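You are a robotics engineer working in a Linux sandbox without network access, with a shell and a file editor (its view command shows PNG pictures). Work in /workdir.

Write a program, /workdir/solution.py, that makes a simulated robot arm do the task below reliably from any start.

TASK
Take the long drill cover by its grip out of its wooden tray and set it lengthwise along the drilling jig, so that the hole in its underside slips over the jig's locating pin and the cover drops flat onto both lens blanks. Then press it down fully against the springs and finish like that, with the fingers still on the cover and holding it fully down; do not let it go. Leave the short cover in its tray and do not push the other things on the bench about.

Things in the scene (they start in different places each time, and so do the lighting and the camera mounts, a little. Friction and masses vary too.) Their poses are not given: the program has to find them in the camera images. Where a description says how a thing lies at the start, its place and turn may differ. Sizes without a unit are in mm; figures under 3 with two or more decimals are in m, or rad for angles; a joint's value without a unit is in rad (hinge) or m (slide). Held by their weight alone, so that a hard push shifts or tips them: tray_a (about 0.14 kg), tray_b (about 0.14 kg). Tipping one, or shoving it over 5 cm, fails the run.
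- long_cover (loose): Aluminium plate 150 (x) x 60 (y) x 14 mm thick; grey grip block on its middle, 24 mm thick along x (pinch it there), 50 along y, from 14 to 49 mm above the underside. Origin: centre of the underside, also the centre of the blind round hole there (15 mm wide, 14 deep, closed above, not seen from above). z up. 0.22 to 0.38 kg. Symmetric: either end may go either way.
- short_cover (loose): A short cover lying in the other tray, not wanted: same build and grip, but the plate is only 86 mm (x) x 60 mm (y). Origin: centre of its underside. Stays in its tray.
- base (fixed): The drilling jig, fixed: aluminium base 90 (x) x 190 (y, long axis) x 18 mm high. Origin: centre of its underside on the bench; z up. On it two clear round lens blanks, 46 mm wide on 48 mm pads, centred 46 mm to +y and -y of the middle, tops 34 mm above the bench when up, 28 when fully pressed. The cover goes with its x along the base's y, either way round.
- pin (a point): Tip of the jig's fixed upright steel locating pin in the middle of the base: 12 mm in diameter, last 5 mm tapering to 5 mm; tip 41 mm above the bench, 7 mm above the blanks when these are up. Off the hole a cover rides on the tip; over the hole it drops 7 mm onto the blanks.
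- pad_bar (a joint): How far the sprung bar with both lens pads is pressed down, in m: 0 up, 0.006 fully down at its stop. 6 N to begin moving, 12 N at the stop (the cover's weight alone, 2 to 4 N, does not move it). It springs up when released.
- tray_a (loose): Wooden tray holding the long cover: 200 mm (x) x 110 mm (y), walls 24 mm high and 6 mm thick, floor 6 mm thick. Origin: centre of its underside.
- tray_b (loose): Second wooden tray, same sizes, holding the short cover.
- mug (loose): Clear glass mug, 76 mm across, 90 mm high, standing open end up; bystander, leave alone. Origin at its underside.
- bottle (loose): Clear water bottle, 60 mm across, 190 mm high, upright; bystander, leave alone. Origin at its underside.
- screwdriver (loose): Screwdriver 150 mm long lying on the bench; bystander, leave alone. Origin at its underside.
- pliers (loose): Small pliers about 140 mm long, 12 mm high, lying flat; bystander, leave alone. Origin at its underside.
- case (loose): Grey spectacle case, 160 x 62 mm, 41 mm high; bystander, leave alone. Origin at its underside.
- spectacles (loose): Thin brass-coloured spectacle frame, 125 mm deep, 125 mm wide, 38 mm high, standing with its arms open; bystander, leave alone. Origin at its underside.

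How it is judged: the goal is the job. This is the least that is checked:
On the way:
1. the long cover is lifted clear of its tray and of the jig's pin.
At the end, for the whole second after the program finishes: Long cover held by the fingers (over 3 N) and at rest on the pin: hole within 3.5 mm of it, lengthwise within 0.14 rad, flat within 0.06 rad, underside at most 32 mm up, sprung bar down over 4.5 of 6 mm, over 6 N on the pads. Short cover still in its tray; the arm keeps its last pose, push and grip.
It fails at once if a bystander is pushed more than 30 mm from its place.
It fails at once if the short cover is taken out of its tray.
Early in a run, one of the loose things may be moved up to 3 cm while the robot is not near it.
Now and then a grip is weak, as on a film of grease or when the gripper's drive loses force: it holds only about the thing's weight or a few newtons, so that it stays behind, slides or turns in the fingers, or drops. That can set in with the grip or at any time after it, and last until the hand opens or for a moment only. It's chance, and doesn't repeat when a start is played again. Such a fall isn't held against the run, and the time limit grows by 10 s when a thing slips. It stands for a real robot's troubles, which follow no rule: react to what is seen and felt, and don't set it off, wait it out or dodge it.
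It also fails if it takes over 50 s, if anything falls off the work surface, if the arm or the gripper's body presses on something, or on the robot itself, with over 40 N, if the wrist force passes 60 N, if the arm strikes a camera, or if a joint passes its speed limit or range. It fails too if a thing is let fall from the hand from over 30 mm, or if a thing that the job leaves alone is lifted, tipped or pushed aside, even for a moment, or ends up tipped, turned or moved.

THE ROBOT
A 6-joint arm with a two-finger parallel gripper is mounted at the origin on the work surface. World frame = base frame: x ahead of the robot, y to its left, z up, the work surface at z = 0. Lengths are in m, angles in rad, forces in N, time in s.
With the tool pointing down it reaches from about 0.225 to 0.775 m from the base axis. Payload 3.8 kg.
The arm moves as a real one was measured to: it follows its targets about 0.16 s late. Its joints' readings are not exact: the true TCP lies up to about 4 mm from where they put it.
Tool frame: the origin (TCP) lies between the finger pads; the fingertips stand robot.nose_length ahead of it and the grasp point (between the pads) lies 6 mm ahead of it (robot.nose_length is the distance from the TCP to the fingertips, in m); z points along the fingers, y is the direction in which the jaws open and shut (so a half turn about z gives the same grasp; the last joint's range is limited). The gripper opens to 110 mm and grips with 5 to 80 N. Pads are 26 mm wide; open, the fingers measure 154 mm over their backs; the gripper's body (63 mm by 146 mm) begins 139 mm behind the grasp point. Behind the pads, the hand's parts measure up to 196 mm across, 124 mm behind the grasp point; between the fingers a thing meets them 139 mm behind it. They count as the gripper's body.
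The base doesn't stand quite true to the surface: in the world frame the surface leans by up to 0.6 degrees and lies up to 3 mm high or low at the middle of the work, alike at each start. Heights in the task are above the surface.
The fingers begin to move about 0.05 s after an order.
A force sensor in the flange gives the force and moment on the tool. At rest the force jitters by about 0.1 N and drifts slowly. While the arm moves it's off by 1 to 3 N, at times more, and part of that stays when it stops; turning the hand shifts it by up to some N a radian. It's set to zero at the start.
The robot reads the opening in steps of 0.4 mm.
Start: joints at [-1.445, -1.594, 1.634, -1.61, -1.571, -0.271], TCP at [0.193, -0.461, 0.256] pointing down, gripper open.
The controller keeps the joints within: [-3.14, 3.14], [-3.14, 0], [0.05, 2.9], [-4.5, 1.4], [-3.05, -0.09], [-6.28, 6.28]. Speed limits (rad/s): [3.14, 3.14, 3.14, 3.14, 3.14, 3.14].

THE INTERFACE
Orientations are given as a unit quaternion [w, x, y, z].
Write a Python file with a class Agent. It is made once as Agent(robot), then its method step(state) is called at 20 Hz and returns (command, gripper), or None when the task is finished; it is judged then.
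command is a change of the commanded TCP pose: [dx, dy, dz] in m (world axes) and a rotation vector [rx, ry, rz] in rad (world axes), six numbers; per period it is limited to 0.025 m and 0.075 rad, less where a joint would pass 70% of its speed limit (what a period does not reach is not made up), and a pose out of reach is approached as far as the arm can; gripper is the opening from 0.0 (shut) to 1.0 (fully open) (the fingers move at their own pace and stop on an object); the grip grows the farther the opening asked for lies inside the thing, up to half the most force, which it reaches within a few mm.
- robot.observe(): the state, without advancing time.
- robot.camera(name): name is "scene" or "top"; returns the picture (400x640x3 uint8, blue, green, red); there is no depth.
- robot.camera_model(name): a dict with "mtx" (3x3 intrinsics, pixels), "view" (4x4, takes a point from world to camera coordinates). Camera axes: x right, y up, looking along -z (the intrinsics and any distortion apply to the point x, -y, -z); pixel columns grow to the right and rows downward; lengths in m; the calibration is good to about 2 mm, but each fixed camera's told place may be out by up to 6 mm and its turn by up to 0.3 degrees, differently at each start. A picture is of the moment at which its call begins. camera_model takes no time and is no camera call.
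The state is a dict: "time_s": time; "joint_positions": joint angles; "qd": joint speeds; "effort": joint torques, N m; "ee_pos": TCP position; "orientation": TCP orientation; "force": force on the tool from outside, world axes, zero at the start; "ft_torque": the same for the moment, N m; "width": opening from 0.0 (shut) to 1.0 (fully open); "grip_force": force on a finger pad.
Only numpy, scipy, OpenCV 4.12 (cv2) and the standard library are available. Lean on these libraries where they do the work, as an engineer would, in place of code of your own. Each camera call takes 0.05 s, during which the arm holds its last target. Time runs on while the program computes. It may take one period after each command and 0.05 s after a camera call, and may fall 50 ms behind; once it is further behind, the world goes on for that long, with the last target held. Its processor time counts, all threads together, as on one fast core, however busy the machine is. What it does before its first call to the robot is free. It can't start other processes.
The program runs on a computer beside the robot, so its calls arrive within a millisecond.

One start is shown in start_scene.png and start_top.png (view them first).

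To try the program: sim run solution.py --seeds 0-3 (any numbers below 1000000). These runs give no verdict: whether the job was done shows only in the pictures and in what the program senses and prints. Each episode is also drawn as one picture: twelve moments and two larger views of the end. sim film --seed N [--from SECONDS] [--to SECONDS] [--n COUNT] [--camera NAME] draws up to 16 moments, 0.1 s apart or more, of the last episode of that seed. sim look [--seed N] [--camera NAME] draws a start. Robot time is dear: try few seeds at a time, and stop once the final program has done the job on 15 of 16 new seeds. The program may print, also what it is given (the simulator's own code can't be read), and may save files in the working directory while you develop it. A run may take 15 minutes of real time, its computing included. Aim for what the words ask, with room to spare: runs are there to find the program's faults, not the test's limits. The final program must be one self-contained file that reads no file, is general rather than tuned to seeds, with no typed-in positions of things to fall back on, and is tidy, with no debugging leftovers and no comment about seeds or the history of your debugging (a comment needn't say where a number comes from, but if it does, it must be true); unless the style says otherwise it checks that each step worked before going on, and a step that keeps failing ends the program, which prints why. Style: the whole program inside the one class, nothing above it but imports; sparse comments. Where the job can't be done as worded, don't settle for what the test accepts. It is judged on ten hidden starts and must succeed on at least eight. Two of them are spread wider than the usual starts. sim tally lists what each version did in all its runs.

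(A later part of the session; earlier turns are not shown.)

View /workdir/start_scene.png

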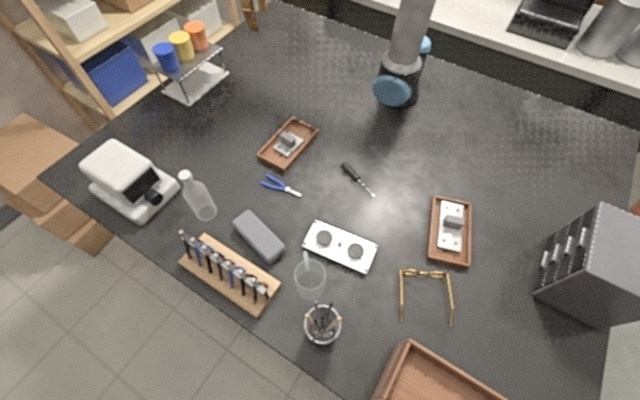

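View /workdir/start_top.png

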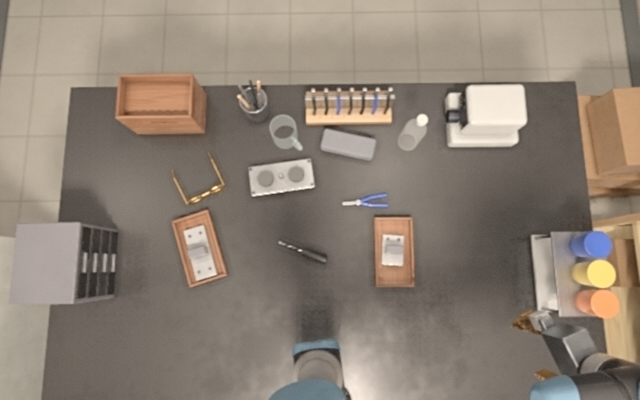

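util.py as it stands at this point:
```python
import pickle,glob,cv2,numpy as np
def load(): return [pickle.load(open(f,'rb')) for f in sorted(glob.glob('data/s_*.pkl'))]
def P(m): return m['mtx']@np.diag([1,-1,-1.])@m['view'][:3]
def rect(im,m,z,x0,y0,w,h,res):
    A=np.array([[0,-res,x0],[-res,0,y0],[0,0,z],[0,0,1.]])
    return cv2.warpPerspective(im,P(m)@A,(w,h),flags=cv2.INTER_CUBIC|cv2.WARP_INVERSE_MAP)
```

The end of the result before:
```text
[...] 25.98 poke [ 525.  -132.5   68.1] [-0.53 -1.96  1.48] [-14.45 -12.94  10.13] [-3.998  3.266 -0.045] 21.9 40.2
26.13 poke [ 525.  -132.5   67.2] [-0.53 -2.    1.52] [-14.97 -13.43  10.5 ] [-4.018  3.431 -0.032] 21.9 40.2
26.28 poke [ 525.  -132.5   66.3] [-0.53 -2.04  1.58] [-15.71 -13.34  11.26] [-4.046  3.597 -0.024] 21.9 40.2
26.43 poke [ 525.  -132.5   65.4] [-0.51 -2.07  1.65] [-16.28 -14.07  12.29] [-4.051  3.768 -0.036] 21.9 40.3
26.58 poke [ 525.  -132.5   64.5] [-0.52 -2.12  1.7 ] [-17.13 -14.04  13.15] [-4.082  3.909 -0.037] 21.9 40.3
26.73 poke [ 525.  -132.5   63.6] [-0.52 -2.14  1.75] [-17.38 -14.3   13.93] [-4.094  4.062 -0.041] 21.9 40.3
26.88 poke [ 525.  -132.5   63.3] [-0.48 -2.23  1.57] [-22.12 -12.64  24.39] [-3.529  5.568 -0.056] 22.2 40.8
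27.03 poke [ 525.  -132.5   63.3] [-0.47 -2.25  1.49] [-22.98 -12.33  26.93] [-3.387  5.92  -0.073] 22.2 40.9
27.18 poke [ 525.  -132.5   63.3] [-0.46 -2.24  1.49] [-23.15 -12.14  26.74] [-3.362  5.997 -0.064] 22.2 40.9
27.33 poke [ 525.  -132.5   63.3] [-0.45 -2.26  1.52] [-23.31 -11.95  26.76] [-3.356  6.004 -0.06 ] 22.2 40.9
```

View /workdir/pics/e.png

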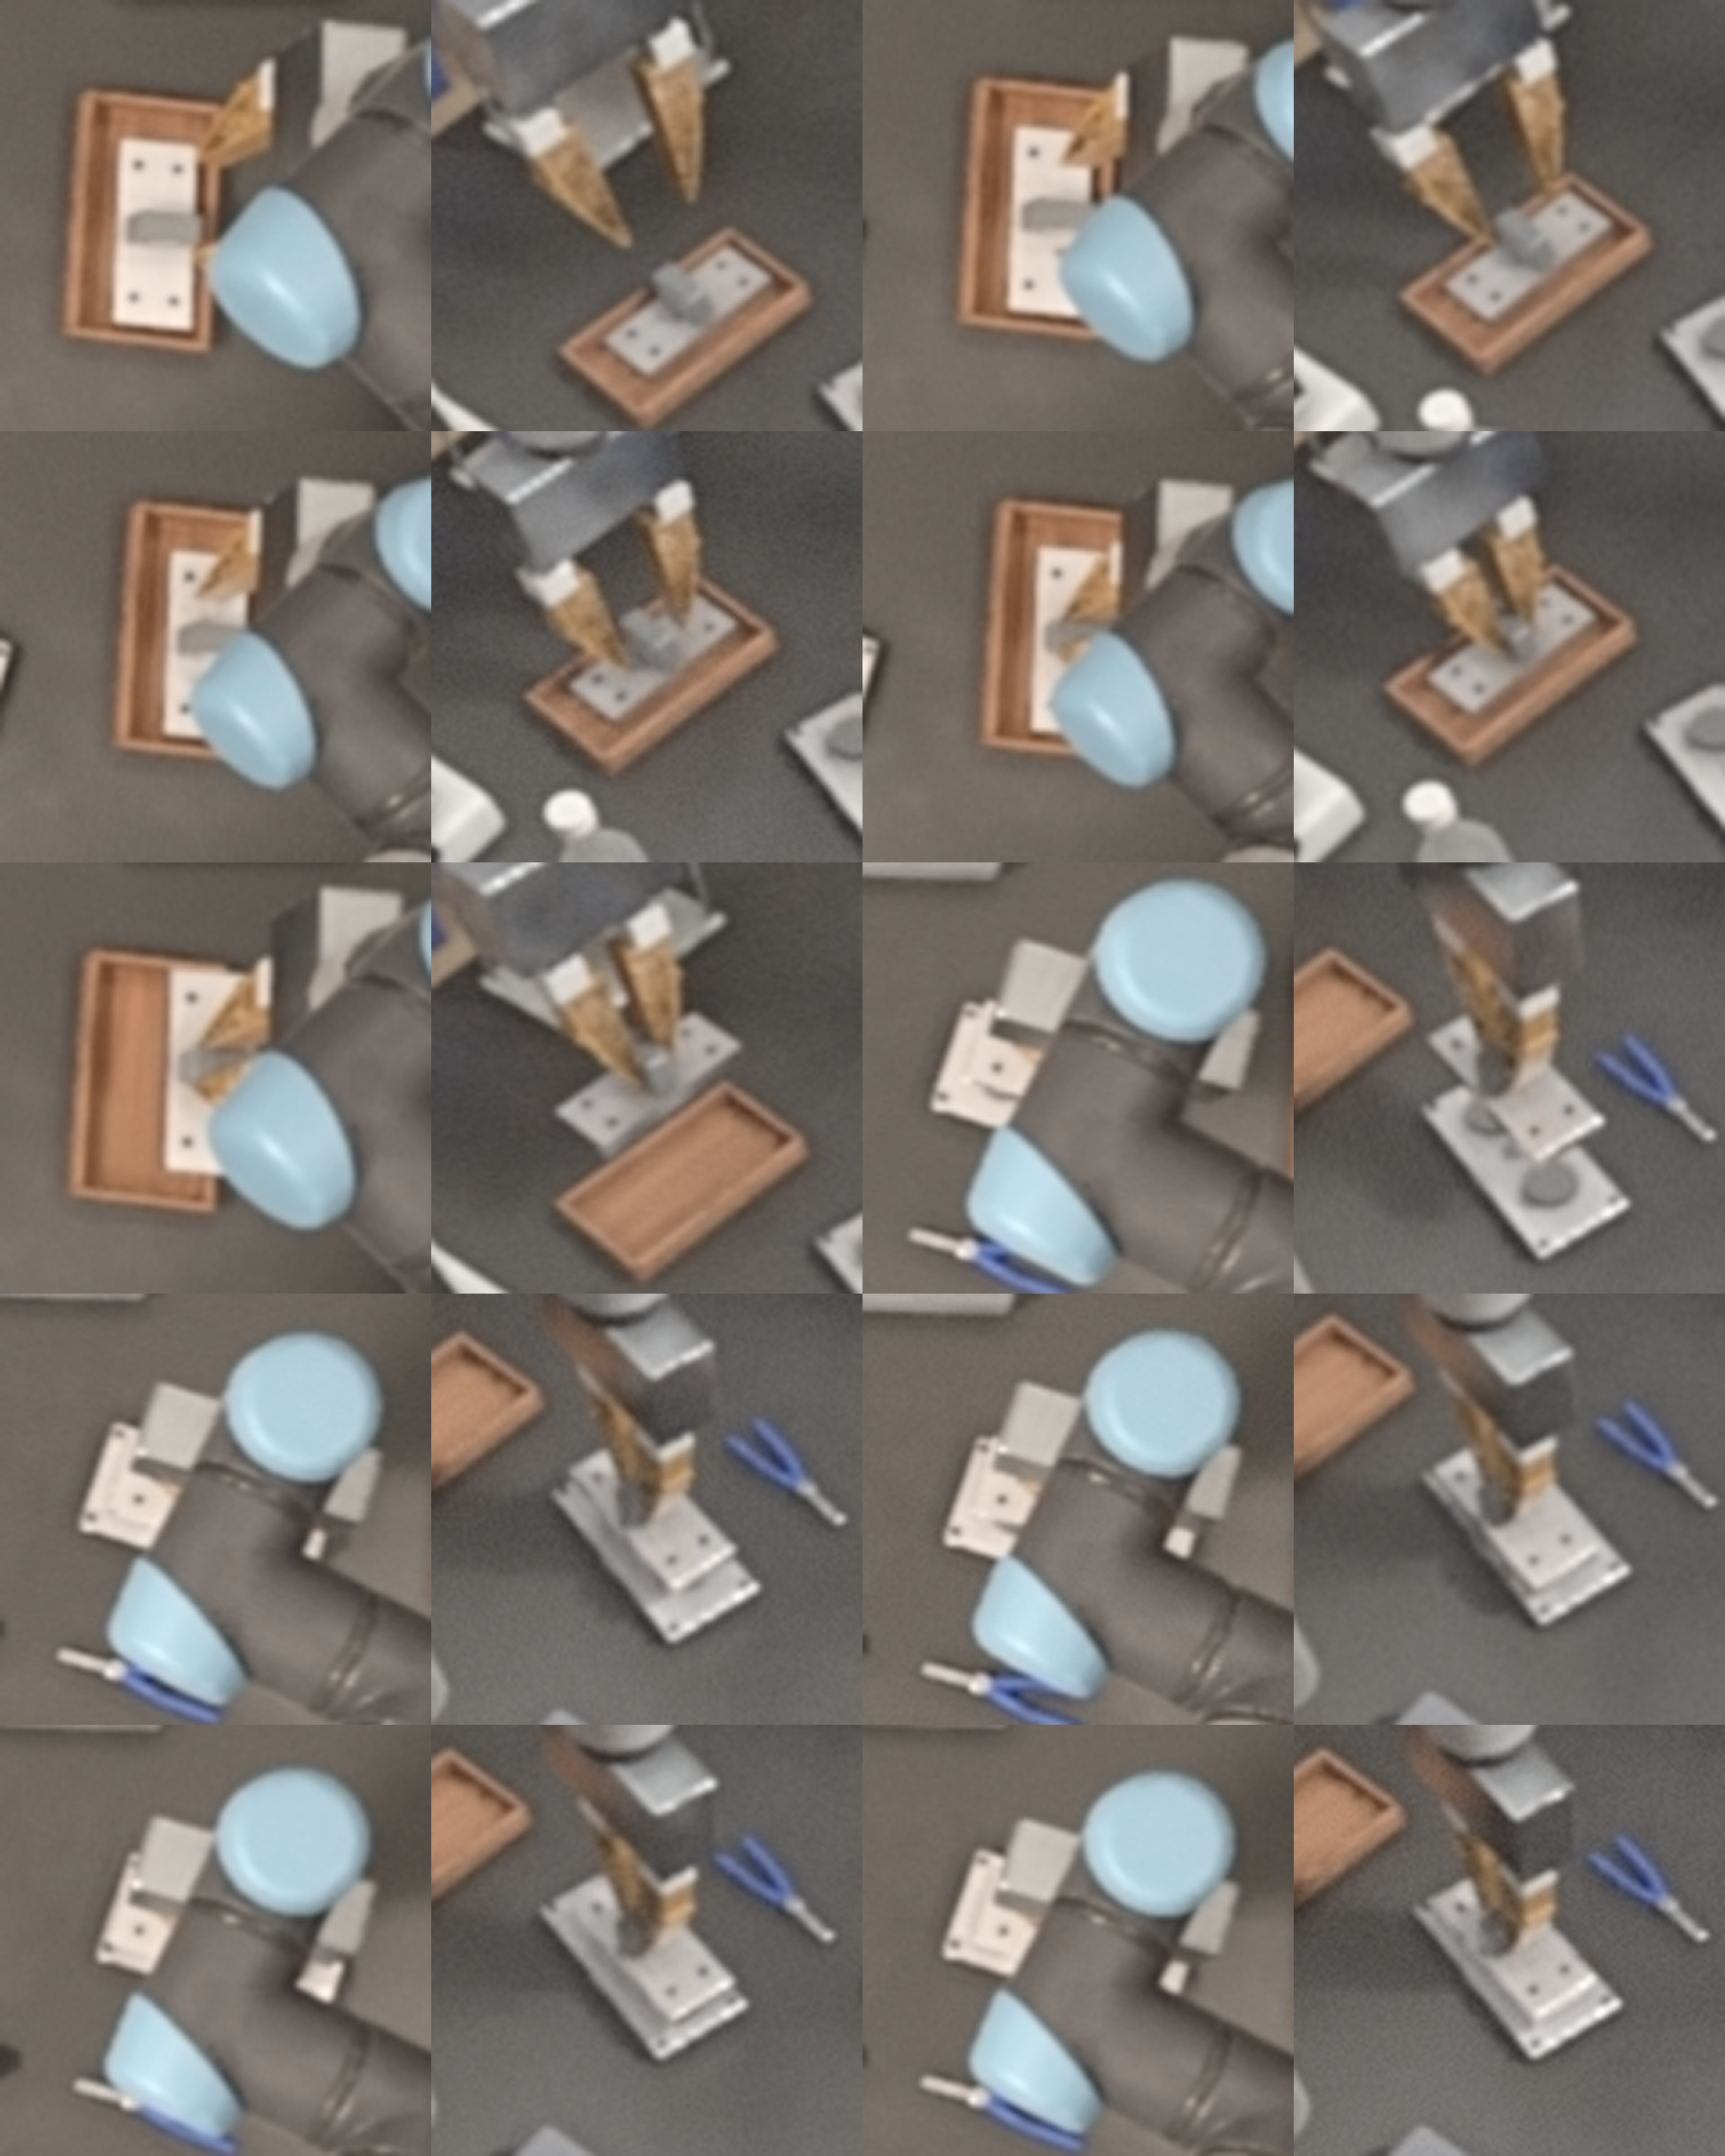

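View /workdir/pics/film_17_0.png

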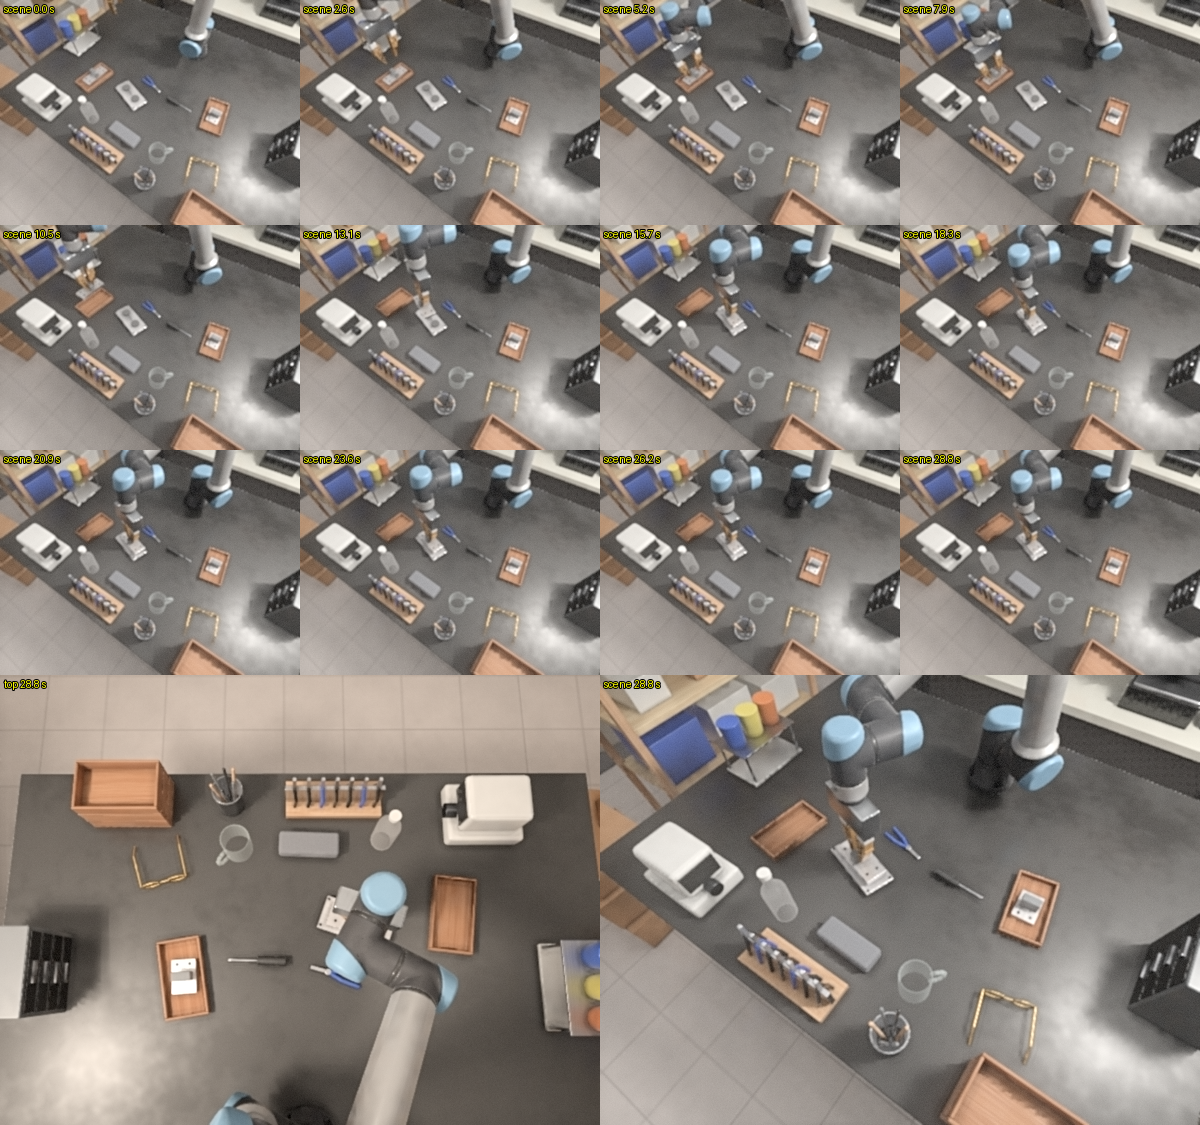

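```bash
cd /workdir; cat > solution.py <<'E'
import cv2
import numpy as np
from scipy.optimize import differential_evolution
from scipy.spatial.transform import Rotation


class Agent:
    """Sets the long cover on the jig's pin and holds it down.

    A pose is (x, y, z, roll, pitch, yaw) of the middle of a part's top face, x along its length.
    """

    DT = 0.05
    CAMERAS = ("top", "scene")
    STROKE = 0.110
    GRIP_THICKNESS = 0.024
    PLATE = 0.014
    TRAY_FLOOR = 0.006
    JIG_TOP = 0.018
    PIN_TIP = 0.041
    BLANKS_DOWN = 0.028
    CARRY_HEIGHT = 0.100
    APPROACH_GAP = 0.062
    TIP_CLEARANCE = 0.001
    PRESS_FORCE = 24.0
    FIRM_GRIP = 20.0

    class Retry(Exception):
        """A step failed; the job can start again from finding the cover."""

    class Stop(Exception):
        """The job cannot go on."""

    def __init__(self, robot):
        self.robot = robot
        self.cover_model = self._model(0.150, 0.060, holes=(0.054, 0.016))
        self.jig_model = self._model(0.190, 0.090, discs=(0.046, 0.023, 0.014))
        self.state = robot.observe()
        self.pos = np.array(self.state["ee_pos"])
        self.rot = Rotation.from_quat(self.state["orientation"], scalar_first=True)
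        self.home = self.pos.copy()
        self.gap = self.STROKE
        self.holding = False
        self.camera_shift = {name: np.zeros(3) for name in self.CAMERAS}
        self.jig = None
        self.bench_z = None
        self.job = self._job()

    def step(self, state):
        self.state = state
        pos, rot = self.pos.copy(), self.rot
        try:
            next(self.job)
        except StopIteration:
            return None
        except self.Stop as reason:
            print(f"Stopped: {reason}")
            return None
        return np.r_[self.pos - pos, (self.rot * rot.inv()).as_rotvec()], self.gap / self.STROKE

    # The job

    def _job(self):
        cover = yield from self._survey()
        for attempt in range(4):
            try:
                if attempt:
                    cover = yield from self._find_again()
                yield from self._pick(cover)
                yield from self._carry()
                zero = yield from self._insert()
                yield from self._hold_down(zero)
                print("Done: the cover is on the pin and held fully down.")
                return
            except self.Retry as reason:
                print(f"{self.state['time_s']:.1f} s: {reason}")
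        raise self.Stop("the cover could not be seated in four attempts")

    def _survey(self):
        """Finds the jig and the cover, and shifts the cameras so that they agree about the jig."""
        middle, extent = (0.48, 0.0), (0.33, 0.58)
        for _ in range(3):
            views = self._look(*self.CAMERAS)
            guesses = self._scan(views[0], self.jig_model, middle, extent, self.JIG_TOP)
            jigs = self._pair_up(views, self.jig_model, guesses)
            guesses = self._scan(views[0], self.cover_model, middle, extent, self.TRAY_FLOOR + self.PLATE)
            covers = self._pair_up(views, self.cover_model, guesses)
            if jigs is not None and covers is not None:
                self.jig = jigs.mean(axis=0)
                for name, seen in zip(self.CAMERAS, jigs):
                    self.camera_shift[name] = seen[:3] - self.jig[:3]
                return covers.mean(axis=0)
            yield from self._wait(0.5)
        raise self.Stop(f"the {'jig' if jigs is None else 'long cover'} is not to be seen")

    def _find_again(self):
        """Lets go, takes the arm out of view and finds the cover wherever it has come to lie."""
        near = self.state["ee_pos"][:2].copy()
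        self.holding, self.gap = False, self.APPROACH_GAP
        yield from self._wait(0.3)
        yield from self._move(np.r_[self.pos[:2], max(self.pos[2], 0.14)], settle=0, guard=np.inf)
        bearing = max(np.arctan2(near[1], near[0]) - 0.75, np.arctan2(self.home[1], self.home[0]))
        aside = np.array([0.4 * np.cos(bearing), 0.4 * np.sin(bearing), 0.2])
        yield from self._swing(aside, self._hand(np.r_[0, 0, 0, 0, 0, self._jaw_yaw()]))
        for extent in (0.15, 0.3):
            views = self._look(*self.CAMERAS)
            guesses = self._scan(views[0], self.cover_model, near, (extent, extent), 0.03, count=5)
            fits = [self._fit(views, self.cover_model, self._best_depth(views, guess),
                              (0.006, 0.006, 0.012, 0.45, 0.35, 0.08)) for guess in guesses]
            cover, score = max(fits, key=lambda fit: fit[1])
            if score > 0.42:
                return cover
            yield from self._wait(0.2)
        raise self.Stop("the cover is not to be seen lying with its grip up")

    def _pick(self, cover):
        self.gap = self.APPROACH_GAP
        yield from self._swing(self._over(cover, 0.095), self._hand(cover))
        cover = self._confirm(cover)
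        yield from self._move(self._over(cover, 0.055), self._hand(cover), settle=0.25)
        zero = yield from self._mean("force")
        if (yield from self._feel(self._over(cover, 0.009), 0.022, zero, 5.0)):
            raise self.Retry("the fingers met something above the plate")
        if not (yield from self._feel(self._over(cover, -0.014), 0.008, zero, 3.0)):
            raise self.Retry("the fingers did not meet the plate")
        if self.bench_z is None:
            self.bench_z = self.pos[2] - self.robot.nose_length - self.PLATE - self.TRAY_FLOOR
        yield from self._move(self.pos - self.rot.apply([0, 0, self.TIP_CLEARANCE]), settle=0.25)
        for _ in range(3):
            yield from self._close()
            if abs(self._opening() - self.GRIP_THICKNESS) > 0.005:
                raise self.Retry("the fingers did not close on the grip")
            if self.state["grip_force"] > self.FIRM_GRIP:
                self.holding = True
                return
            print(f"{self.state['time_s']:.1f} s: weak grip, gripping again")
            self.gap = self.APPROACH_GAP
            yield from self._wait(0.4)
        raise self.Retry("the grip stays weak")

    def _close(self):
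        """Closes slowly and moves with the finger that touches first, so the cover is not dragged."""
        jaw = self.rot.apply([0, 1, 0])
        moment_axis = np.cross(self.rot.apply([0, 0, 1]), jaw)
        zero = yield from self._mean("ft_torque")
        while self.gap > self.GRIP_THICKNESS:
            moment = (self.state["ft_torque"] - zero) @ moment_axis
            if abs(moment) > 0.12:
                self.gap = self._opening()
                offset = np.sign(moment) * max(self.gap - self.GRIP_THICKNESS, 0) / 2
                yield from self._move(self.pos + offset * jaw, settle=0.15)
                break
            self.gap -= 0.002
            yield from self._wait()
        self.gap = 0.0
        yield from self._wait(0.4)

    def _carry(self):
        height = self._tcp_height(self.CARRY_HEIGHT)
        yield from self._move(np.r_[self.pos[:2], height], speed=0.15, settle=0.1)
        yield from self._swing(np.r_[self.jig[:2], height], self._hand(self.jig), speed=0.4)

    def _insert(self):
        """Gets the hole over the pin and the springs down; returns the unloaded force reading."""
        hover = self._tcp_height(self.PIN_TIP + 0.009)
        self._aim(self.CARRY_HEIGHT)
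        yield from self._move(self._aim(self.CARRY_HEIGHT), settle=0.2)
        zero = yield from self._mean("force")
        # Slowly, since a cover that has slid in the fingers meets the pin early.
        yield from self._feel(np.r_[self.pos[:2], hover], 0.022, zero, 5.0)
        ring = [0.007 * np.array([np.cos(a), np.sin(a), 0]) for a in np.arange(6) * np.pi / 3]
        for miss in range(len(ring) + 3):
            travel = yield from self._press(zero)
            if travel > 0.004:
                return zero
            print(f"{self.state['time_s']:.1f} s: the cover rides on the pin, shifting it")
            rise = np.array([0, 0, self.state["ee_pos"][2] + 0.003 - self.pos[2]])
            if miss < 2:
                centre = self._aim(self.PIN_TIP) + rise
            yield from self._move(self.pos + rise, settle=0.1)
            yield from self._move(centre if miss < 2 else centre + ring[(miss - 2) % 6], settle=0.2)
        raise self.Stop("the hole was not found")

    def _aim(self, underside):
        """The hand position that puts the held cover over the pin, as the scene camera sees both."""
        expected = np.r_[self.pos[:2], underside + self.PLATE, 0, 0, self._jaw_yaw()]
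        seen, score = self._fit(self._look("scene"), self.cover_model, expected, (0.03, 0.03, 0, 0, 0, 0), 512)
        if score < 0.25:
            return self.pos.copy()
        return self.pos + np.r_[self.jig[:2] - seen[:2], 0]

    def _press(self, zero):
        """Pushes to the pressing force, yielding sideways; returns how far the hand sank under load."""
        loaded_at, steady = None, 0
        for _ in range(round(8 / self.DT)):
            force, z = self.state["force"] - zero, self.state["ee_pos"][2]
            if force[2] < 4 or loaded_at is None:
                loaded_at = z
            shortfall = self.PRESS_FORCE - force[2]
            steady = steady + 1 if abs(shortfall) < 3 else 0
            if steady >= 4:
                return loaded_at - z
            if z < self._tcp_height(self.BLANKS_DOWN - 0.009):
                raise self.Retry("the cover missed the lens blanks")
            sideways = force[:2] - np.clip(force[:2], -0.8, 0.8)
            self.pos = self.pos + np.r_[3e-5 * sideways, -1.6e-5 * shortfall]
            yield from self._wait()
        raise self.Retry("the pressing force did not settle")

    def _hold_down(self, zero):
        # A light grip lets the cover bed flat and the fingertips bear on the plate,
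        # so that the push does not depend on friction.
        self.gap = self.GRIP_THICKNESS - 0.0005
        yield from self._wait(0.3)
        yield from self._press(zero)
        self.gap = 0.0
        yield from self._wait(0.3)
        yield from self._press(zero)
        yield from self._wait(0.3)
        if abs(self.state["ee_pos"][2] - self._tcp_height(self.BLANKS_DOWN)) > 0.007:
            raise self.Retry("the cover is not at the height of the pressed blanks")
        if self.state["grip_force"] < self.FIRM_GRIP:
            raise self.Retry("the grip has gone weak")

    # Motion and touch

    def _opening(self):
        return self.state["width"] * self.STROKE

    def _jaw_yaw(self):
        jaw = self.rot.apply([0, 1, 0])
        return np.arctan2(jaw[1], jaw[0])

    def _tcp_height(self, underside):
        return self.bench_z + underside + self.PLATE + self.TIP_CLEARANCE + self.robot.nose_length

    def _over(self, pose, clearance):
        """The TCP position with the fingertips this far off a part's top face."""
        return pose[:3] + Rotation.from_euler("xyz", pose[3:]).apply([0, 0, clearance + self.robot.nose_length])

    def _hand(self, pose):
        """The nearer of the two hand orientations with the jaws along a part's length."""
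        part = Rotation.from_euler("xyz", pose[3:])
        options = [part * Rotation.from_matrix([[0, s, 0], [s, 0, 0], [0, 0, -1]]) for s in (1, -1)]
        return min(options, key=lambda rot: (rot * self.rot.inv()).magnitude())

    def _wait(self, seconds=DT):
        for _ in range(round(seconds / self.DT)):
            yield
            if self.holding and self._opening() < self.GRIP_THICKNESS - 0.008:
                raise self.Retry("the cover slipped out of the fingers")

    def _mean(self, key):
        readings = []
        for _ in range(4):
            yield from self._wait()
            readings.append(self.state[key])
        return np.mean(readings, axis=0)

    def _follow(self, path, rot, speed, settle, guard):
        """Runs smoothly along path(0..1) while turning to rot; backs off if it bumps into something."""
        start_rot, zero = self.rot, self.state["force"]
        turn = (rot * start_rot.inv()).as_rotvec()
        length = np.linalg.norm(np.diff([path(u) for u in np.linspace(0, 1, 20)], axis=0), axis=1).sum()
        seconds = max(1.5 * length / speed, 1.5 * np.linalg.norm(turn) / 1.3, np.sqrt(6 * length / 1.5), self.DT)
        for t in np.linspace(0, 1, int(np.ceil(seconds / self.DT)) + 1)[1:]:
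            u = t * t * (3 - 2 * t)
            self.pos, self.rot = path(u), Rotation.from_rotvec(u * turn) * start_rot
            yield from self._wait()
            if np.linalg.norm(self.state["force"] - zero) > guard:
                self.pos = self.pos + np.clip(self.state["ee_pos"] - self.pos, -0.014, 0.014)
                raise self.Retry("the hand bumped into something")
        yield from self._wait(settle)

    def _move(self, target, rot=None, speed=0.25, settle=0.3, guard=35.0):
        start = self.pos.copy()
        rot = self.rot if rot is None else rot
        yield from self._follow(lambda u: start + u * (target - start), rot, speed, settle, guard)

    def _swing(self, target, rot, speed=0.48):
        """Moves round the base, drawing in on the way to keep clear of the tall things further out."""
        a, b = (np.array([np.hypot(*p[:2]), np.arctan2(p[1], p[0]), p[2]]) for p in (self.pos, target))
        draw_in = np.clip((a[0] + b[0]) / 2 - 0.48, 0, 0.3 * abs(b[1] - a[1]))

        def path(u):
            radius, bearing, z = a + u * (b - a)
            radius -= draw_in * 4 * u * (1 - u)
            return np.array([radius * np.cos(bearing), radius * np.sin(bearing), z])

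        yield from self._follow(path, rot, speed, 0.35, 25.0)

    def _feel(self, target, speed, zero, threshold):
        """Creeps to target; on meeting resistance stops at the point of contact and returns True."""
        way = target - self.pos
        length = np.linalg.norm(way)
        for point in np.linspace(self.pos, target, int(length / speed / self.DT) + 2)[1:]:
            self.pos = point
            yield from self._wait()
            if (zero - self.state["force"]) @ way > threshold * length:
                self.pos = np.array(self.state["ee_pos"])
                yield from self._wait()
                return True
        return False

    # Vision

    @staticmethod
    def _model(length, width, holes=None, discs=None):
        """Probe points as (bright, dark) pairs: six groups of six, each group weighing the same."""
        step = 0.003
        pairs = []
        for s in (1, -1):
            for x in length * np.array([-0.45, -0.35, -0.25, 0.25, 0.35, 0.45]):
                pairs.append([(x, s * (width / 2 - step), 0), (x, s * (width / 2 + step), 0)])
            for y in width * np.linspace(-0.36, 0.36, 6):
                pairs.append([(s * (length / 2 - step), y, 0), (s * (length / 2 + step), y, 0)])
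        for s in (1, -1):
            if holes:
                for y in (holes[1], -holes[1]):
                    centre = np.array([s * holes[0], y, 0])
                    for a in np.arange(3) * 2 * np.pi / 3:
                        pairs.append([centre + 0.008 * s * np.array([np.cos(a), np.sin(a), 0]), centre])
            else:
                centre = np.array([s * discs[0], 0, discs[2]])
                for a in (np.arange(6) + 0.5) * np.pi / 3:
                    out = np.array([np.cos(a), np.sin(a), 0])
                    pairs.append([centre + (discs[1] + step) * out, centre + (discs[1] - step) * out])
        return np.array(pairs)

    @staticmethod
    def _agreement(contrast):
        """How well the 36 probe contrasts (first axis) fit the model, 0 to 1."""
        contrast = np.maximum(contrast, 0)
        marks = contrast[24:].reshape(4, 3, *contrast.shape[1:]).min(axis=1)
        return ((contrast[:24] / (contrast[:24] + 20)).sum(axis=0) + 3 * (marks / (marks + 8)).sum(axis=0)) / 36

    def _look(self, *names):
        """Per camera, the enlarged blue channel (aluminium stands out from wood there) and its projection."""
        views = []
        for name in names:
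            blue = self.robot.camera(name)[..., 0].astype(np.float32)
            blue = cv2.resize(cv2.GaussianBlur(blue, (0, 0), 0.6), None, fx=2, fy=2, interpolation=cv2.INTER_CUBIC)
            model = self.robot.camera_model(name)
            enlarge = np.array([[2, 0, 0.5], [0, 2, 0.5], [0, 0, 1]])
            projection = enlarge @ model["mtx"] @ np.diag([1, -1, -1]) @ np.asarray(model["view"])[:3]
            projection[:, 3] += projection[:, :3] @ self.camera_shift[name]
            views.append((blue, projection))
        return views

    def _score(self, views, model, poses):
        turns = Rotation.from_euler("xyz", poses[:, 3:]).as_matrix()
        points = turns @ model.reshape(-1, 3).T + poses[:, :3, None]
        total = 0
        for image, projection in views:
            p = (projection[:, :3] @ points + projection[:, 3:]).astype(np.float32)
            values = cv2.remap(image, p[:, 0] / p[:, 2], p[:, 1] / p[:, 2], cv2.INTER_LINEAR).T
            total = total + self._agreement(values[0::2] - values[1::2])
        return total / len(views)

    def _scan(self, view, model, middle, extent, z, yaws=None, count=3):
        """The best level poses at height z, by exhaustive search of the rectified picture."""
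        cell, margin = 0.003, 40
        rows, cols = (int(2 * e / cell) for e in extent)
        corner = np.subtract(middle, extent)
        origin = corner - margin * cell
        plane = np.array([[0, cell, origin[0]], [cell, 0, origin[1]], [0, 0, z], [0, 0, 1]])
        flat = cv2.warpPerspective(view[0], view[1] @ plane, (cols + 2 * margin, rows + 2 * margin),
                                   flags=cv2.INTER_LINEAR | cv2.WARP_INVERSE_MAP)
        yaws = np.radians(np.arange(0, 180, 4)) if yaws is None else yaws
        scores = []
        for yaw in yaws:
            cells = np.rint(Rotation.from_euler("z", yaw).apply(model.reshape(-1, 3))[:, :2] / cell).astype(int)
            values = [flat[r:r + rows, c:c + cols] for r, c in cells + margin]
            scores.append(self._agreement(np.array([a - b for a, b in zip(values[0::2], values[1::2])])))
        scores = np.array(scores)
        best, poses = scores.max(axis=0), []
        for _ in range(count):
            _, _, _, (c, r) = cv2.minMaxLoc(best)
            poses.append(np.r_[corner + cell * np.array([r, c]), z, 0, 0, yaws[scores[:, r, c].argmax()]])
            cv2.circle(best, (c, r), 6, 0, -1)
        return poses

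    def _fit(self, views, model, guess, reach, population=64):
        """The best pose within reach of guess and its score, with a slight preference for lying level."""
        free = np.flatnonzero(reach)

        def poses(x):
            result = np.tile(guess, (x.shape[1], 1))
            result[:, free] += x.T * np.array(reach)[free]
            return result

        def cost(x):
            trial = poses(x)
            return 0.2 * (trial[:, 3:5] ** 2).sum(axis=1) - self._score(views, model, trial)

        best = differential_evolution(cost, [(-1, 1)] * len(free), popsize=population // len(free),
                                      maxiter=10 * len(free), tol=0.002, polish=False, vectorized=True,
                                      updating="deferred", rng=0)
        return poses(best.x[:, None])[0], -best.fun

    def _pair_up(self, views, model, guesses):
        """Of the guesses, the part as seen by each camera, or None if none is convincing."""
        best, best_score = None, 0.45
        for guess in guesses:
            first, a = self._fit(views[:1], model, guess, (0.006, 0.006, 0, 0, 0, 0.08))
            second, b = self._fit(views[1:], model, first, (0.024, 0.024, 0, 0, 0, 0.03), 256)
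            if (a + b) / 2 > best_score:
                best, best_score = np.array([first, second]), (a + b) / 2
        return best

    def _best_depth(self, views, guess):
        """Slides a guess along the first camera's ray to where all the cameras agree best."""
        projection = views[0][1]
        ray = guess[:3] + np.linalg.solve(projection[:, :3], projection[:, 3])
        poses = np.tile(guess, (40, 1))
        poses[:, :3] += np.outer(np.linspace(0.005, 0.085, 40) - guess[2], ray / ray[2])
        return poses[self._score(views, self.cover_model, poses).argmax()]

    def _confirm(self, cover):
        """Looks again with the hand above the cover, in case it has been moved meanwhile."""
        views = self._look(*self.CAMERAS)
        yaws = cover[5] + np.radians(np.arange(-28, 29, 4))
        guesses = [cover]
        for view in views:
            for found in self._scan(view, self.cover_model, cover[:2], (0.045, 0.045), cover[2], yaws, count=1):
                guesses.append(np.r_[found[:3], cover[3:5], found[5]])
        fits = [self._fit(views, self.cover_model, guess, (0.005, 0.005, 0, 0, 0, 0.06)) for guess in guesses]
        cover, score = max(fits, key=lambda fit: fit[1])
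        if score < 0.25:
            raise self.Retry("the cover is not where it was seen")
        return cover
E
sed -i '/^        self._aim(self.CARRY_HEIGHT)$/d' solution.py
cat > off.py <<'E'
from util import *
import time,solution
np.set_printoptions(suppress=True,linewidth=200,precision=1)
class Rb:
    nose_length=.025
    def __init__(s,d): s.d=d
    def observe(s): return s.d.get('state') or s.d['st']
    def camera(s,n): return s.d[n][0] if isinstance(s.d[n],list) else s.d[n]
    def camera_model(s,n): return s.d[n+'_m']
if __name__=='__main__':
  for i,d in enumerate(load()):
    a=solution.Agent(Rb(d)); v=a._look('top','scene'); t=time.time()
    for nm,m,z in(('jig',a.jig_model,.018),('cov',a.cover_model,.02)):
        G=a._scan(v[0],m,(.48,0),(.33,.58),z); t1=time.time()-t; o=[]
        for g in G:
            f,s1=a._fit(v[:1],m,g,(0.006, 0.006, 0, 0, 0, 0.08)); f2,s2=a._fit(v[1:],m,f,(0.024, 0.024, 0, 0, 0, 0.03),256)
            o.append('%s %s %.2f %.2f'%(f[:2]*1e3,(f2-f)[[0,1,5]]*1e3,s1,s2))
        print(i,nm,' | '.join(o),'%.2f %.2f'%(t1,time.time()-t))
E
OMP_NUM_THREADS=1 python3 off.py
```

```text
0 jig [521.8  -5.8] [13.  -3.9 -0.5] 0.81 0.75 | [489.2 -61.9] [ 15.5  -3.5 -14. ] 0.46 0.37 | [534.7  -2.3] [11.8 -4.  29.9] 0.43 0.44 0.69 0.90
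0 cov [ 504.8 -254. ] [ 9.6 -5.1 -8.6] 0.84 0.71 | [481.  236.8] [ 7.6 -7.   3.2] 0.43 0.43 | [ 500.8 -265. ] [ 9.9 -4.1  7.9] 0.57 0.46 1.28 1.48
1 jig [ 529.7 -133.7] [-7.1 -1.1  0.9] 0.84 0.76 | [ 557.1 -399.7] [-12.1  -8.3  14.3] 0.42 0.38 | [ 516.  -128.4] [ -6.4  -1.3 -29.9] 0.45 0.43 0.30 0.48
1 cov [ 538.9 -394.5] [-9.7 -2.8 -4.1] 0.85 0.73 | [424.1 306.4] [-12.8  -3.8  -1. ] 0.41 0.42 | [368.3 296.1] [-12.7 -23.    6.9] 0.41 0.42 0.84 1.03
2 jig [ 476.4 -133.2] [-0.8 10.8 15.4] 0.74 0.81 | [457.8 246.9] [6.8 2.6 6.2] 0.43 0.37 | [ 460.9 -125.7] [-3.   8.4  7.9] 0.43 0.45 0.60 0.80
2 cov [ 374.  -334.4] [-2.  10.3 -7.2] 0.83 0.67 | [ 360.6 -354.7] [-2.9  8.8 25.1] 0.44 0.37 | [ 388.8 -306.6] [-16.8 -17.7  29.8] 0.43 0.67 1.42 1.62
3 jig [514.5  -9.2] [4.2 8.2 4.2] 0.81 0.75 | [517.2 235.8] [ -2.6   4.1 -12.9] 0.45 0.32 | [ 373.1 -289. ] [17.8 -3.4 -8.1] 0.44 0.38 0.62 0.82
3 cov [ 386.1 -277.3] [ 2.9  5.7 -2.2] 0.83 0.66 | [ 361.3 -270.1] [ 24.   -1.5 -28.8] 0.49 0.56 | [501.7 253.4] [  6.6   3.5 -22.2] 0.45 0.41 1.45 1.68
4 jig [618.1 -26.5] [ 5.6  1.7 -1.9] 0.77 0.83 | [339.2 374.7] [ 1.4 -3.5  5.2] 0.44 0.44 | [633.6 -27.1] [-24.    3.5 -29.9] 0.42 0.45 0.59 0.80
4 cov [347.  389.5] [-0.5 -3.  10.5] 0.74 0.81 | [346.6 358.4] [  1.2  24.  -29.9] 0.40 0.54 | [ 563.9 -292.7] [ 4.9 -4.  29.3] 0.43 0.41 1.17 1.44
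5 jig [621.7  76.7] [ 4.7  3.3 11.2] 0.78 0.83 | [609.6  81.8] [24.  -4.4 28.1] 0.45 0.49 | [636.   72.6] [3.1 2.2 0.8] 0.42 0.47 0.34 0.58
5 cov [ 531.3 -401.1] [ 4.  -2.9  5.6] 0.82 0.70 | [ 532.  -414.8] [ 2.4 24.  29.5] 0.49 0.46 | [758.4   2.1] [-5.9 -4.8 19.7] 0.39 0.40 0.90 1.13
6 jig [544.2  66.4] [7.9 4.5 3.6] 0.79 0.81 | [522.9 341.1] [  1.9   5.4 -29.3] 0.42 0.35 | [533.8  66.2] [ 24.    4.9 -30. ] 0.47 0.52 0.49 0.73
6 cov [537.6 361.3] [5.3 2.9 3.4] 0.79 0.74 | [537.1 348. ] [ 4.3  2.7 -3.7] 0.49 0.43 | [531.8 383.6] [ 11.1 -22.4 -30. ] 0.41 0.58 1.31 1.54
7 jig [ 516.6 -141.2] [-3.6  5.2 13.4] 0.79 0.74 | [393.3 383.6] [-15.2  -0.6   8.9] 0.41 0.48 | [ 528. -138.] [-9.2  3.2 29.9] 0.48 0.54 0.53 0.71
7 cov [398.9 404.1] [-10.1   1.    2.5] 0.76 0.82 | [412.4 375.2] [-23.1  24.   26.1] 0.40 0.50 | [391.9 424.2] [ -3.1 -19.   30. ] 0.34 0.82 1.37 1.61
8 jig [543.5 -37.4] [ 2.1  6.3 -1.6] 0.82 0.74 | [558.2 -39.8] [  2.5   5.4 -26.3] 0.45 0.42 | [605.5  -1.3] [-4.1  8.2 -1.2] 0.38 0.35 0.35 0.54
8 cov [ 491.5 -413.2] [-3.5  4.4 -9.7] 0.84 0.72 | [ 490.8 -438.6] [-3.2 24.  13.1] 0.49 0.48 | [ 465.3 -413.5] [ 22.6   4.5 -12. ] 0.44 0.72 0.90 1.10
9 jig [463.4  82.5] [ 9.2  2.6 -6.2] 0.81 0.82 | [ 491.1 -363.4] [ 7.5  4.2 -6.8] 0.45 0.36 | [476.3  85.2] [ 7.7  1.3 29.9] 0.45 0.51 0.39 0.58
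9 cov [454.2 305.3] [ 6.5  0.6 -0.3] 0.83 0.82 | [ 513.  -389.5] [ 7.  21.9 29.4] 0.42 0.30 | [452.9 289.7] [  3.8   0.5 -16.9] 0.51 0.52 0.94 1.17
10 jig [609.4  20.7] [ 6.3  6.5 10.7] 0.81 0.78 | [624.   16.3] [ 3.   7.1 29.9] 0.43 0.44 | [596.6  24.2] [ 10.5   6.3 -29.7] 0.45 0.47 0.65 0.89
10 cov [ 389.6 -208.5] [4.3 4.9 4.8] 0.83 0.68 | [ 393.1 -222.1] [ 2.3  5.4 -5.9] 0.51 0.40 | [ 386.2 -195.6] [ 3.9  3.  30. ] 0.52 0.47 1.53 1.80
11 jig [423.6  82. ] [  6.3  -0.8 -13.9] 0.71 0.72 | [ 422.8 -330.7] [19.3 -9.5 -8.7] 0.35 0.30 | [435.   78.1] [ -0.2   0.3 -30. ] 0.40 0.53 0.60 0.80
11 cov [412.3 367.9] [ 4.2 -2.9 -0.6] 0.82 0.83 | [ 450.1 -358.6] [ 5.8  2.4 29.7] 0.53 0.41 | [424.  397.5] [ 3.1 -2.4  3.2] 0.44 0.47 1.45 1.66
12 jig [653.1 -37.2] [-4.9  1.   4.2] 0.78 0.85 | [713.1   7.2] [-9.1 -1.1  7.8] 0.44 0.55 | [694.2 -79.1] [ -5.6  -2.8 -29.5] 0.36 0.50 0.68 0.86
12 cov [ 448.5 -328.2] [ -6.   -0.9 -10. ] 0.83 0.74 | [472.7 184.8] [-5.5 -1.2 22.8] 0.46 0.36 | [ 448.2 -342.3] [-6.3 -0.9  2.9] 0.50 0.48 1.54 1.76
13 jig [610.6 -44.1] [5.7 1.  5.5] 0.83 0.79 | [672.7   1. ] [ -0.3  -4.6 -29.3] 0.43 0.46 | [592.1 -41. ] [  9.4  -0.7 -29.8] 0.45 0.39 0.61 0.85
13 cov [ 536.2 -294.6] [ 4.2 -1.4 -7.7] 0.79 0.76 | [551.5 217. ] [ 0.7 -2.3 -4.5] 0.46 0.40 | [492.  221.2] [-2.2 -2.4  2.2] 0.42 0.43 1.47 1.67
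14 jig [ 540.4 -112. ] [6.5 2.2 2.7] 0.82 0.73 | [ 527.4 -117.7] [  9.8   5.1 -30. ] 0.46 0.40 | [482.8 -83.3] [  7.4   3.8 -29.8] 0.43 0.43 0.34 0.56
14 cov [547.3 291.6] [ 2.7 -1.4 -0.7] 0.84 0.76 | [560.9 317.7] [-11. -24. -30.] 0.43 0.62 | [544.2 278.6] [ 1.6 -2.6 29.9] 0.53 0.47 0.95 1.22
15 jig [525.3  43.1] [5.3 1.6 8. ] 0.83 0.75 | [378.6 316.2] [ 0.4 -3.8  7.4] 0.45 0.44 | [538.6  39.3] [  3.    1.2 -29.9] 0.45 0.44 0.58 0.84
15 cov [400.5 312.2] [ 2.3 -2.3  1.9] 0.83 0.81 | [398.5 325.4] [ 1.  -3.2 18.6] 0.54 0.56 | [410.6 285.6] [-7.9 24.   1.8] 0.44 0.81 1.46 1.66
```

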